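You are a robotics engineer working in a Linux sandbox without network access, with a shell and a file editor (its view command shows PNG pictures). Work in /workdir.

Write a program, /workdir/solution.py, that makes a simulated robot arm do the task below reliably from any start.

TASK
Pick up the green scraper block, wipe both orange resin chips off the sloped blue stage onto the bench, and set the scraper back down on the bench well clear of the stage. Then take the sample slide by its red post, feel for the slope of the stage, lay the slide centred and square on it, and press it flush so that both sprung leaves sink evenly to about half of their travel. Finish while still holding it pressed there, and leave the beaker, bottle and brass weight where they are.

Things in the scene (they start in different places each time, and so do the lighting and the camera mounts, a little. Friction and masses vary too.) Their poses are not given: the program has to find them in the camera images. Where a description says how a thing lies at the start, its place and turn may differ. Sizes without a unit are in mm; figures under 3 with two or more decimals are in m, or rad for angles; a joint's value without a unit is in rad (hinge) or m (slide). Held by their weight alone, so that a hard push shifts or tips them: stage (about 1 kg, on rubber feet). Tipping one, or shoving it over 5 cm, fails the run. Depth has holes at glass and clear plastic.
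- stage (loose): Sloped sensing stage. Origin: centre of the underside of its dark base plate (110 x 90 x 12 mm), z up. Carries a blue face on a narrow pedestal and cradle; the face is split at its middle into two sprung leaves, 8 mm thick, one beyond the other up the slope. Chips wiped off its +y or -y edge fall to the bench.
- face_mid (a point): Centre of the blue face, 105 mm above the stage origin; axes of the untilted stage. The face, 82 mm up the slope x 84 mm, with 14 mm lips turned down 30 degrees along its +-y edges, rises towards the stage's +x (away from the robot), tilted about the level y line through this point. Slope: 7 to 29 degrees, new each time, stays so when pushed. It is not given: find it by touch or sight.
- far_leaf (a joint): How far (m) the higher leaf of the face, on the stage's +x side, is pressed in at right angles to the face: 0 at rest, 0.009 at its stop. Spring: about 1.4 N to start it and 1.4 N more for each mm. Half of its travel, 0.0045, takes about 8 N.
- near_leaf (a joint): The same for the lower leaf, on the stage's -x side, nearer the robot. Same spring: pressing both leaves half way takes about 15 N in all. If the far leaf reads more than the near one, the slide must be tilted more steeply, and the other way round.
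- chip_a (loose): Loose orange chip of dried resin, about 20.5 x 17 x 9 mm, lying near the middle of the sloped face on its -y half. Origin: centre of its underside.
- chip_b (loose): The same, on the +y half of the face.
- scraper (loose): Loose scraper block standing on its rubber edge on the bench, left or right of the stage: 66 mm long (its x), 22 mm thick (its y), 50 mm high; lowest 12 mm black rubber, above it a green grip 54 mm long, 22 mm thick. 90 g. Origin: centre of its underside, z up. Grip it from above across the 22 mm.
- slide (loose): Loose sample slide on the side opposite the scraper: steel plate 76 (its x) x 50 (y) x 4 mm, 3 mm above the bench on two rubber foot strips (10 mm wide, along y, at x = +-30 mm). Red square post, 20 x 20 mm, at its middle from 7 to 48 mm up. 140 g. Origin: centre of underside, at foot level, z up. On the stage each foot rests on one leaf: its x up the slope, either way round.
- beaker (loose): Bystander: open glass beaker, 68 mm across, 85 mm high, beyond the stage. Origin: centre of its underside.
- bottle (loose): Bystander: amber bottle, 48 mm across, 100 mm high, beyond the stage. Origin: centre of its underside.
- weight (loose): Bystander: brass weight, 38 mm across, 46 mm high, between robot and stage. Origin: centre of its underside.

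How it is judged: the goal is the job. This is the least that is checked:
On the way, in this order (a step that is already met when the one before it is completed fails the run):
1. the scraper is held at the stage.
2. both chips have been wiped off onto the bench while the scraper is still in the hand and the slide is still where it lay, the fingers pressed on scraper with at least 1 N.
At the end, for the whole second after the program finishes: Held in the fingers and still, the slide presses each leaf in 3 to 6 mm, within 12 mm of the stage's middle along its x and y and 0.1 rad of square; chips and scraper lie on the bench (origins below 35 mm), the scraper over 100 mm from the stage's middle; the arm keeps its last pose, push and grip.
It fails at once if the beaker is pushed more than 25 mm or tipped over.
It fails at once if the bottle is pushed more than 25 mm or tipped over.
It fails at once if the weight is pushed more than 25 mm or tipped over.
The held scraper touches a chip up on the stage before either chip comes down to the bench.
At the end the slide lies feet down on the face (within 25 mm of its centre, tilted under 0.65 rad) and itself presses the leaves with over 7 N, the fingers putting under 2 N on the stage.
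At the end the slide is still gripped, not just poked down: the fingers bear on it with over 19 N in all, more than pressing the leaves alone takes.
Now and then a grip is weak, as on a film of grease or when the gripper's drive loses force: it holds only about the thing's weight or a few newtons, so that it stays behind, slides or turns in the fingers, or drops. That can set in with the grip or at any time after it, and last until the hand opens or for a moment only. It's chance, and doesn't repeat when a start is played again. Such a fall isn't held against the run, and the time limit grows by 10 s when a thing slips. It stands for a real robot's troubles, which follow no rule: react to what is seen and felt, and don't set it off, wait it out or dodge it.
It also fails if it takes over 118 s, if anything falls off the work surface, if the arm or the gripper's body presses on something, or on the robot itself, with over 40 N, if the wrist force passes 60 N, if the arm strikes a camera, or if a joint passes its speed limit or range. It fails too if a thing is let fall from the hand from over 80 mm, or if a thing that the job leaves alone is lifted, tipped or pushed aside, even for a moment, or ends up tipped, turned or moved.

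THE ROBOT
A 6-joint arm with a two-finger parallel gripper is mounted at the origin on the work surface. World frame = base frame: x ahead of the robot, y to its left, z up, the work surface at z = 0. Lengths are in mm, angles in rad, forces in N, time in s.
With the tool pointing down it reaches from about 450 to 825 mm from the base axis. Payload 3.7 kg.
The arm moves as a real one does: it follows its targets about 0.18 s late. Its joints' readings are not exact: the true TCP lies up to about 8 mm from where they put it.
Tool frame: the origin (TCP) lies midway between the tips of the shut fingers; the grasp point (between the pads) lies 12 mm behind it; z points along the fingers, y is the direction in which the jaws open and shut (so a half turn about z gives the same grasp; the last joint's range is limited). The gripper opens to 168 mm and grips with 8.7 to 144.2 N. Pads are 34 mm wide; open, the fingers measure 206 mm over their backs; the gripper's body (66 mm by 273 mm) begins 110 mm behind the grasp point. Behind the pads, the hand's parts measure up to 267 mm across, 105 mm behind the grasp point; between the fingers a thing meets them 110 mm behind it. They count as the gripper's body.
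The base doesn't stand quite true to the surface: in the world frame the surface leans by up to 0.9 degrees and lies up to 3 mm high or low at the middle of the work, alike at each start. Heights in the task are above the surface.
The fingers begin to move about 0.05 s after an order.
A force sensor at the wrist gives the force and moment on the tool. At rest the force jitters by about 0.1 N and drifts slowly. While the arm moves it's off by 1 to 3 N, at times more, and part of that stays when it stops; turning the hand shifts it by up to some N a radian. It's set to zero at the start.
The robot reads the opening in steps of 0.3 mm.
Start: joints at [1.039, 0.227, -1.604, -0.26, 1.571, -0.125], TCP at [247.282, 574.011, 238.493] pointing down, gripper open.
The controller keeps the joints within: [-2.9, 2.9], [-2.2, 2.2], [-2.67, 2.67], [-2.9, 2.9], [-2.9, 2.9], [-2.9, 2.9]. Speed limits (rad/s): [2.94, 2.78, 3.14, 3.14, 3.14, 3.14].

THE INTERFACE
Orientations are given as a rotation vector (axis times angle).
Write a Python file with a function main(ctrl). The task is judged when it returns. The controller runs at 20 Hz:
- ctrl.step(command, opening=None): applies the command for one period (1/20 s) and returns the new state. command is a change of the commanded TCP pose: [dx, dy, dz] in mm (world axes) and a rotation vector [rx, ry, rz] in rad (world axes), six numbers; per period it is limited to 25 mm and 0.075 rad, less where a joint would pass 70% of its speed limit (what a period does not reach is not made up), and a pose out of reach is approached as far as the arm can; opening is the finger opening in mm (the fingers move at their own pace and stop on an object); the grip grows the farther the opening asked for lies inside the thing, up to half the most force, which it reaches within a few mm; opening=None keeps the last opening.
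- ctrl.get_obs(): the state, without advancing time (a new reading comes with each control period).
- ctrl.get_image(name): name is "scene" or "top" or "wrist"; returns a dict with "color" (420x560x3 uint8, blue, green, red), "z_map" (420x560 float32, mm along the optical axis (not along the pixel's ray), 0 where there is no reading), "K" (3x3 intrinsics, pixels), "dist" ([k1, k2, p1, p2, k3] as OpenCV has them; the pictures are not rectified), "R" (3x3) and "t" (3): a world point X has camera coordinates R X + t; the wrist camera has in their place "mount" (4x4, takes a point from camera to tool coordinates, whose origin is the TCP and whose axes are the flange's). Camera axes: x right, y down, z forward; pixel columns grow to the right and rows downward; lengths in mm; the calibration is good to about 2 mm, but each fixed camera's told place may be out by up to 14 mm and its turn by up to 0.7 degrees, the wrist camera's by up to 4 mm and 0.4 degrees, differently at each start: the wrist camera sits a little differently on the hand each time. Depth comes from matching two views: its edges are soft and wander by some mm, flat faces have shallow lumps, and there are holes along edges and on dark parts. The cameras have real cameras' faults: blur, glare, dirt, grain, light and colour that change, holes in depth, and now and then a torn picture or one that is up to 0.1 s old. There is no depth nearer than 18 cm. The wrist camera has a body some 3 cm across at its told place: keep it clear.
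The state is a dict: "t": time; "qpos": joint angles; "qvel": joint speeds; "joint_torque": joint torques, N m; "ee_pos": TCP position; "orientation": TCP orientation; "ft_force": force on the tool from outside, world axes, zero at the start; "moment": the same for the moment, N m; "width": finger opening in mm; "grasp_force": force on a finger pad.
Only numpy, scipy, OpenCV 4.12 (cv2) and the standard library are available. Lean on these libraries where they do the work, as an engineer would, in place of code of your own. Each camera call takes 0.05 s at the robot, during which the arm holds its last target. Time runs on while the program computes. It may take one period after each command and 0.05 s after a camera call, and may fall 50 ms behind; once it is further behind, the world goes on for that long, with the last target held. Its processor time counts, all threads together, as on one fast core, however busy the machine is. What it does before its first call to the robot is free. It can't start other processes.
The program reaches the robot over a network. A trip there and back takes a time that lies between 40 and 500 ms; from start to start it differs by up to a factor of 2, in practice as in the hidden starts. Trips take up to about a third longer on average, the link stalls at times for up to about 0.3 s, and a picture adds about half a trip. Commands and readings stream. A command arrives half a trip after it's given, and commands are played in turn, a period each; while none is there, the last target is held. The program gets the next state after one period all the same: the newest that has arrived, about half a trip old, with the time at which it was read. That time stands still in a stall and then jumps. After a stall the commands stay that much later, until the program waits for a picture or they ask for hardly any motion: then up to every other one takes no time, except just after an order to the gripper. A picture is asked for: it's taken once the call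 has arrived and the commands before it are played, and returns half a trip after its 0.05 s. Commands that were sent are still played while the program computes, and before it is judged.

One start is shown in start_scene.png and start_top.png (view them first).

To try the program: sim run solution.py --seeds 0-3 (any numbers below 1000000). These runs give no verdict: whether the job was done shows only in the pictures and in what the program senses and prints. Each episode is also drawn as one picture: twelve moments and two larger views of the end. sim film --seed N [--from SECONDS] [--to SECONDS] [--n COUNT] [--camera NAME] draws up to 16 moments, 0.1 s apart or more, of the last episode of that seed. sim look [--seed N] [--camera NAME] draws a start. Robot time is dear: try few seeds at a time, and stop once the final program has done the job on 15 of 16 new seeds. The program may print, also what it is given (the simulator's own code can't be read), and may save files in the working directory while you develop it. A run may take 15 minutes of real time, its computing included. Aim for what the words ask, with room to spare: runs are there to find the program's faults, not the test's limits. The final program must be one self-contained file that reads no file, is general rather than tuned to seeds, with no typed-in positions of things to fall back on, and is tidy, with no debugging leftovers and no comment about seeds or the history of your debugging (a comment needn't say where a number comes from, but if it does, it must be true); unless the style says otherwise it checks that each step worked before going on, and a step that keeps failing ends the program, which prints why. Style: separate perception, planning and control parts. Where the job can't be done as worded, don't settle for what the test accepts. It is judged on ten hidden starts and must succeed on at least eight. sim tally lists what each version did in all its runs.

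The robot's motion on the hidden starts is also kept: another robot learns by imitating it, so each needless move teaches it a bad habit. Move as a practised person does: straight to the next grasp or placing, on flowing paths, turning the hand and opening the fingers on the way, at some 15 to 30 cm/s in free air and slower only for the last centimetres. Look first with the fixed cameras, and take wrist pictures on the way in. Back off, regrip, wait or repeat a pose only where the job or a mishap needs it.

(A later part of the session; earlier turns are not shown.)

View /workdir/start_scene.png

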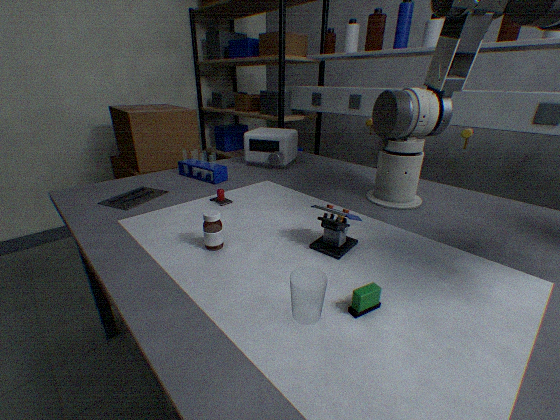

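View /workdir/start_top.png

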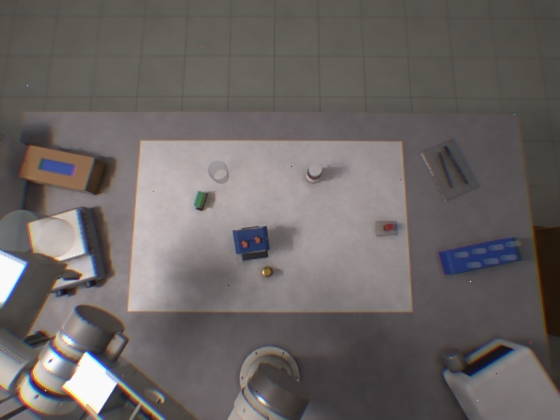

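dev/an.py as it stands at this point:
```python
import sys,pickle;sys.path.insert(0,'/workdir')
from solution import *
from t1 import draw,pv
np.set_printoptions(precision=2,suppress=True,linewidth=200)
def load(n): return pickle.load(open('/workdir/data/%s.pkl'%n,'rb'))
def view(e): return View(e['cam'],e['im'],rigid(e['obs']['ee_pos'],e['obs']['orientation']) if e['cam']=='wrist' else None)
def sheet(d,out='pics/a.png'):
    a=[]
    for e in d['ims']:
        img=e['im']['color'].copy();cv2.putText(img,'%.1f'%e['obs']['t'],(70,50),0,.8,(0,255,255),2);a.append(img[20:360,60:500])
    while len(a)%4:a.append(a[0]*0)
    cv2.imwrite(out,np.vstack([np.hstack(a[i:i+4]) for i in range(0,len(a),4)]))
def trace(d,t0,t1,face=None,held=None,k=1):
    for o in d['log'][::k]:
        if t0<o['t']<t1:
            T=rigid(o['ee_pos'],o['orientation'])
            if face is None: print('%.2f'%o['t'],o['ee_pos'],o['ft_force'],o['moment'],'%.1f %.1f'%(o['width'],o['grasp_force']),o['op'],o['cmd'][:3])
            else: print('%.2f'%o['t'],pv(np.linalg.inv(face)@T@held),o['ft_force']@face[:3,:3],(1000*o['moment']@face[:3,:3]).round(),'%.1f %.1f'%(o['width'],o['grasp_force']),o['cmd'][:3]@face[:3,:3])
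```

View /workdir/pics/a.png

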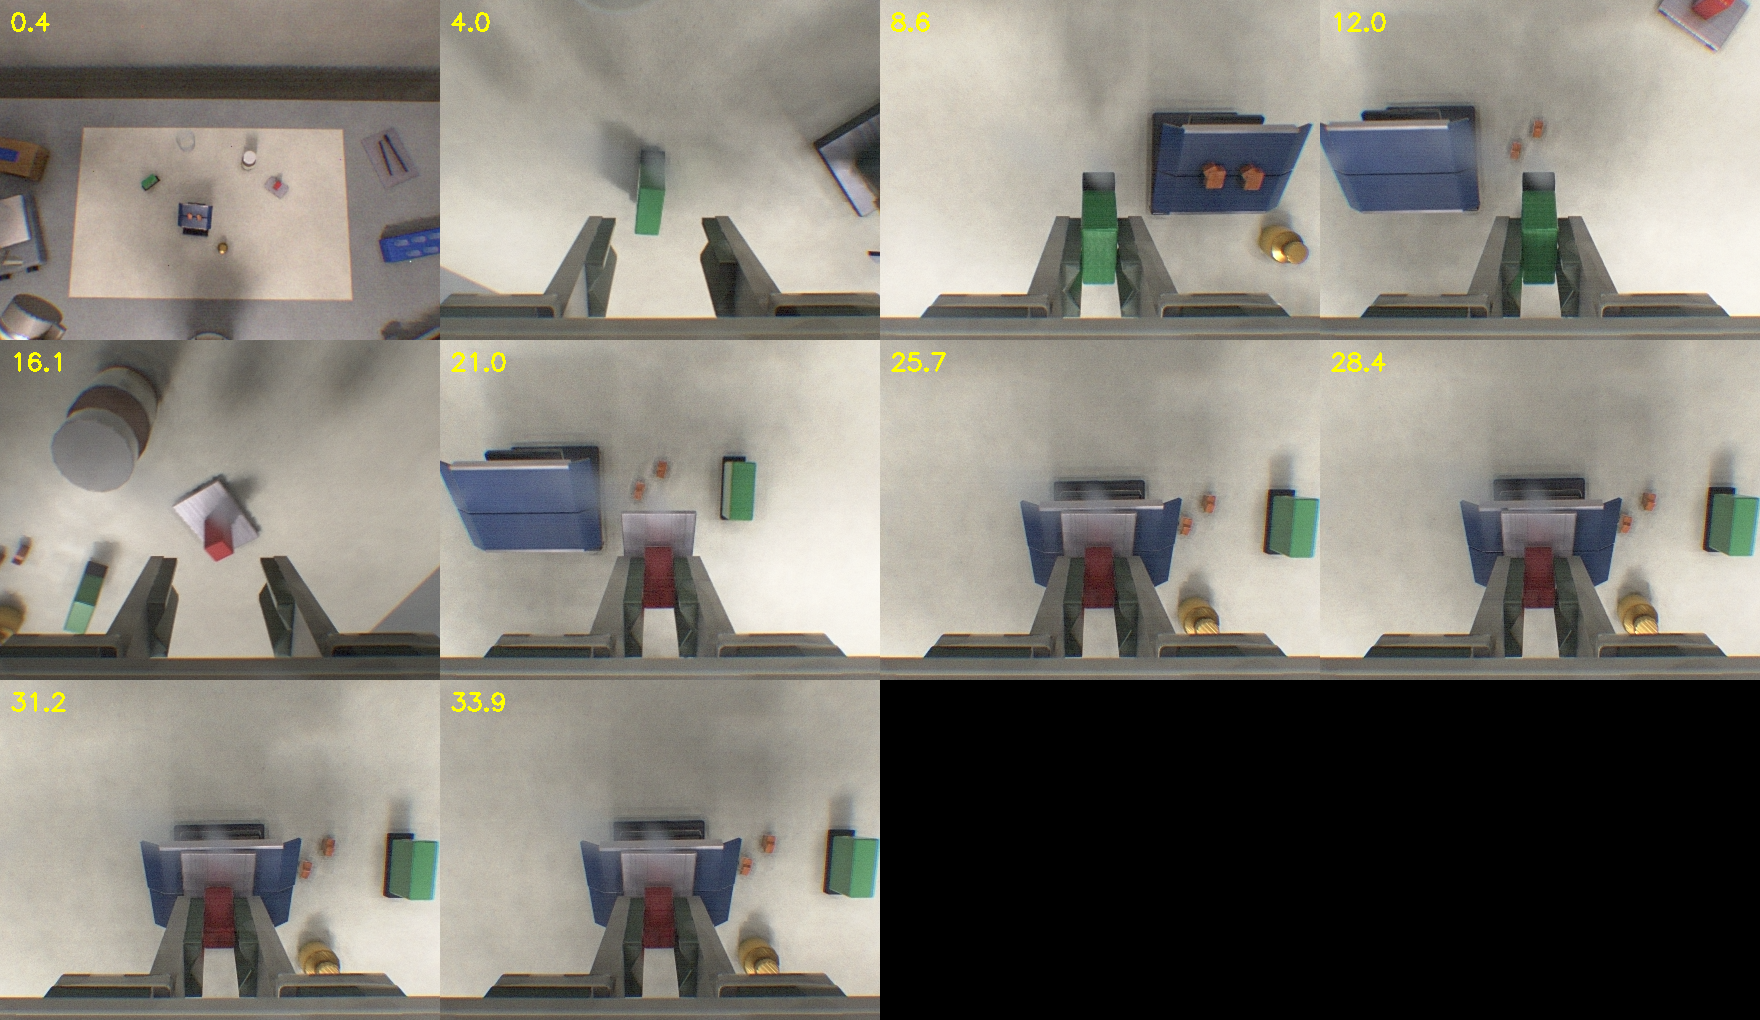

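```bash
cd /workdir/dev; cat > t2.py <<'E'
from an import *
d=load(sys.argv[1]);face=d['face'];held=d['held'];a=[]
for e in d['ims'][1:]:
    if e['cam']!='wrist':continue
    v=view(e);n=v.bench_normal
    print('t %.1f'%e['obs']['t'],'bench n',np.degrees(n[:2]),'z@stage %.1f'%v.bench_z(face[:2,3]),'z@tool %.1f'%v.bench_z(v.tool[:2,3]),'err',v.tool[:3,3]-e['target'][:3,3],'v',e['obs']['qvel'].round(3)*100,e['obs']['qpos'][2].round(2))
    if e['model']=='slide' and abs(local(face,v.tool[:3,3])[1])<30:
        H=v.tool@held;P=local(H,v.points);fin=grown(v.fingers(20),3)
        out=[]
        for nm,lo,hi in(('far',(5,29,-6),(36,39,4)),('near',(-37,29,-6),(-5,39,4)),('plate',(16,0,3),(35,22,11))):
            m=(v.within(H,lo,hi)|v.within(H,(lo[0],-hi[1],lo[2]),(hi[0],-lo[1],hi[2])))&~fin
            q=P[m];c=np.linalg.lstsq(np.c_[np.ones(len(q)),q[:,:2]],q[:,2],rcond=None)[0] if len(q)>10 else [0,0,0]
            print('    ',nm,len(q),'in slide frame z %.2f at x %.0f pitch %.2f roll %.2f'%(np.median(q[:,2]),q[:,0].mean(),np.degrees(c[1]),np.degrees(c[2])),' in face z %.2f'%np.median(local(face,v.points[m])[:,2]))
        h=cv2.applyColorMap(np.clip(P[...,2]*16+100,0,255).astype(np.uint8),cv2.COLORMAP_TURBO);h[~v.valid]=0;a.append(cv2.resize(h[160:290,180:370],None,fx=4,fy=4,interpolation=0))
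    elif e['model']:
        hh=measure_held(v,SLIDE if e['model']=='slide' else SCRAPER,e['held'])
        hand=grown(v.within(v.tool@hh,(-43,-30,-5),(43,30,55))|v.fingers(22),3);F=measure_face(v,e['face'],hand)
        print('    face',pv(F),'above bench %.2f'%((F[:3,3]-v.bench_point)@n),'held',pv(hh))
if a: cv2.imwrite('../pics/b.png',np.hstack(a[:2]))
E
python3 t2.py r_214113527
```

View /workdir/pics/b.png

```text
t 4.0 bench n [ 0.66 -0.99] z@stage -1.9 z@tool -1.1 err [-0.42  1.37  1.4 ] v [-0.2  0.3  0.7 -0.3  0.5  1. ] -1.37
t 8.6 bench n [ 1.12 -0.54] z@stage -5.5 z@tool -3.9 err [-0.09  0.33 -0.77] v [-0.3  0.  -0.5 -0.3 -0.2 -0.3] -2.38
    face [476.6   49.    99.4   -5.49 -27.11   0.45] above bench 104.85 held [  14.3    -0.8    22.6     0.09   22.98 -178.92]
t 12.0 bench n [ 0.93 -0.97] z@stage -2.6 z@tool -3.4 err [-0.02  0.62 -0.34] v [-0.3 -0.6  0.1 -0.  -0.   0. ] -2.5
    face [477.    50.5  102.4   -6.37 -27.32   1.41] above bench 104.93 held [  14.2    -0.2    22.5    -0.73   22.71 -179.65]
t 16.1 bench n [ 0.71 -0.9 ] z@stage 3.5 z@tool -2.7 err [-0.23  0.38  1.13] v [ 0.2  0.   1.9  0.7 -0.2 -1.4] -1.13
t 21.0 bench n [ 0.66 -0.98] z@stage -1.9 z@tool -3.0 err [ 0.08 -0.23 -0.28] v [ 0.4 -1.1 -0.4 -0.3  0.1  0.7] -2.5
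    face [478.    51.5  103.2   -7.01 -27.53   1.66] above bench 105.07 held [  11.1     1.1    17.8     0.45   22.   -179.51]
t 25.7 bench n [ 0.95 -0.8 ] z@stage -3.0 z@tool -2.8 err [ 0.87 -0.44  1.33] v [ 0.   0.   0.1 -0.1 -0.1  0. ] -2.45
     far 1000 in slide frame z -3.72 at x 21 pitch -0.88 roll -0.05  in face z -7.37
     near 74 in slide frame z -4.63 at x -9 pitch -1.49 roll -0.18  in face z -8.38
     plate 756 in slide frame z 3.38 at x 25 pitch -0.36 roll -0.06  in face z -0.25
t 28.4 bench n [ 0.94 -0.8 ] z@stage -3.0 z@tool -2.8 err [ 1.39 -0.44  1.83] v [-0.   0.1 -0.  -0.1  0.1 -0.2] -2.41
     far 993 in slide frame z -3.77 at x 21 pitch 0.06 roll 0.10  in face z -7.81
     near 65 in slide frame z -3.97 at x -9 pitch 0.57 roll -0.42  in face z -7.23
     plate 814 in slide frame z 3.42 at x 26 pitch 0.15 roll -0.05  in face z -0.71
t 31.2 bench n [ 0.94 -0.79] z@stage -3.1 z@tool -2.9 err [ 1.57 -0.49  1.68] v [ 0.  -0.2 -0.1  0.  -0.  -0.1] -2.48
     far 1027 in slide frame z -3.57 at x 21 pitch -3.06 roll 0.00  in face z -6.58
     near 70 in slide frame z -5.46 at x -9 pitch -2.06 roll -0.01  in face z -9.45
     plate 665 in slide frame z 3.37 at x 26 pitch -0.01 roll -0.07  in face z 0.53
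t 33.9 bench n [ 0.94 -0.8 ] z@stage -3.1 z@tool -2.9 err [ 1.   -0.42  1.07] v [-0.2 -0.   0.2 -0.1 -0.1  0. ] -2.45
     far 993 in slide frame z -3.75 at x 21 pitch -0.75 roll 0.10  in face z -7.69
     near 74 in slide frame z -4.70 at x -9 pitch -1.42 roll -0.26  in face z -8.76
     plate 806 in slide frame z 3.39 at x 26 pitch 0.07 roll -0.10  in face z -0.52
```

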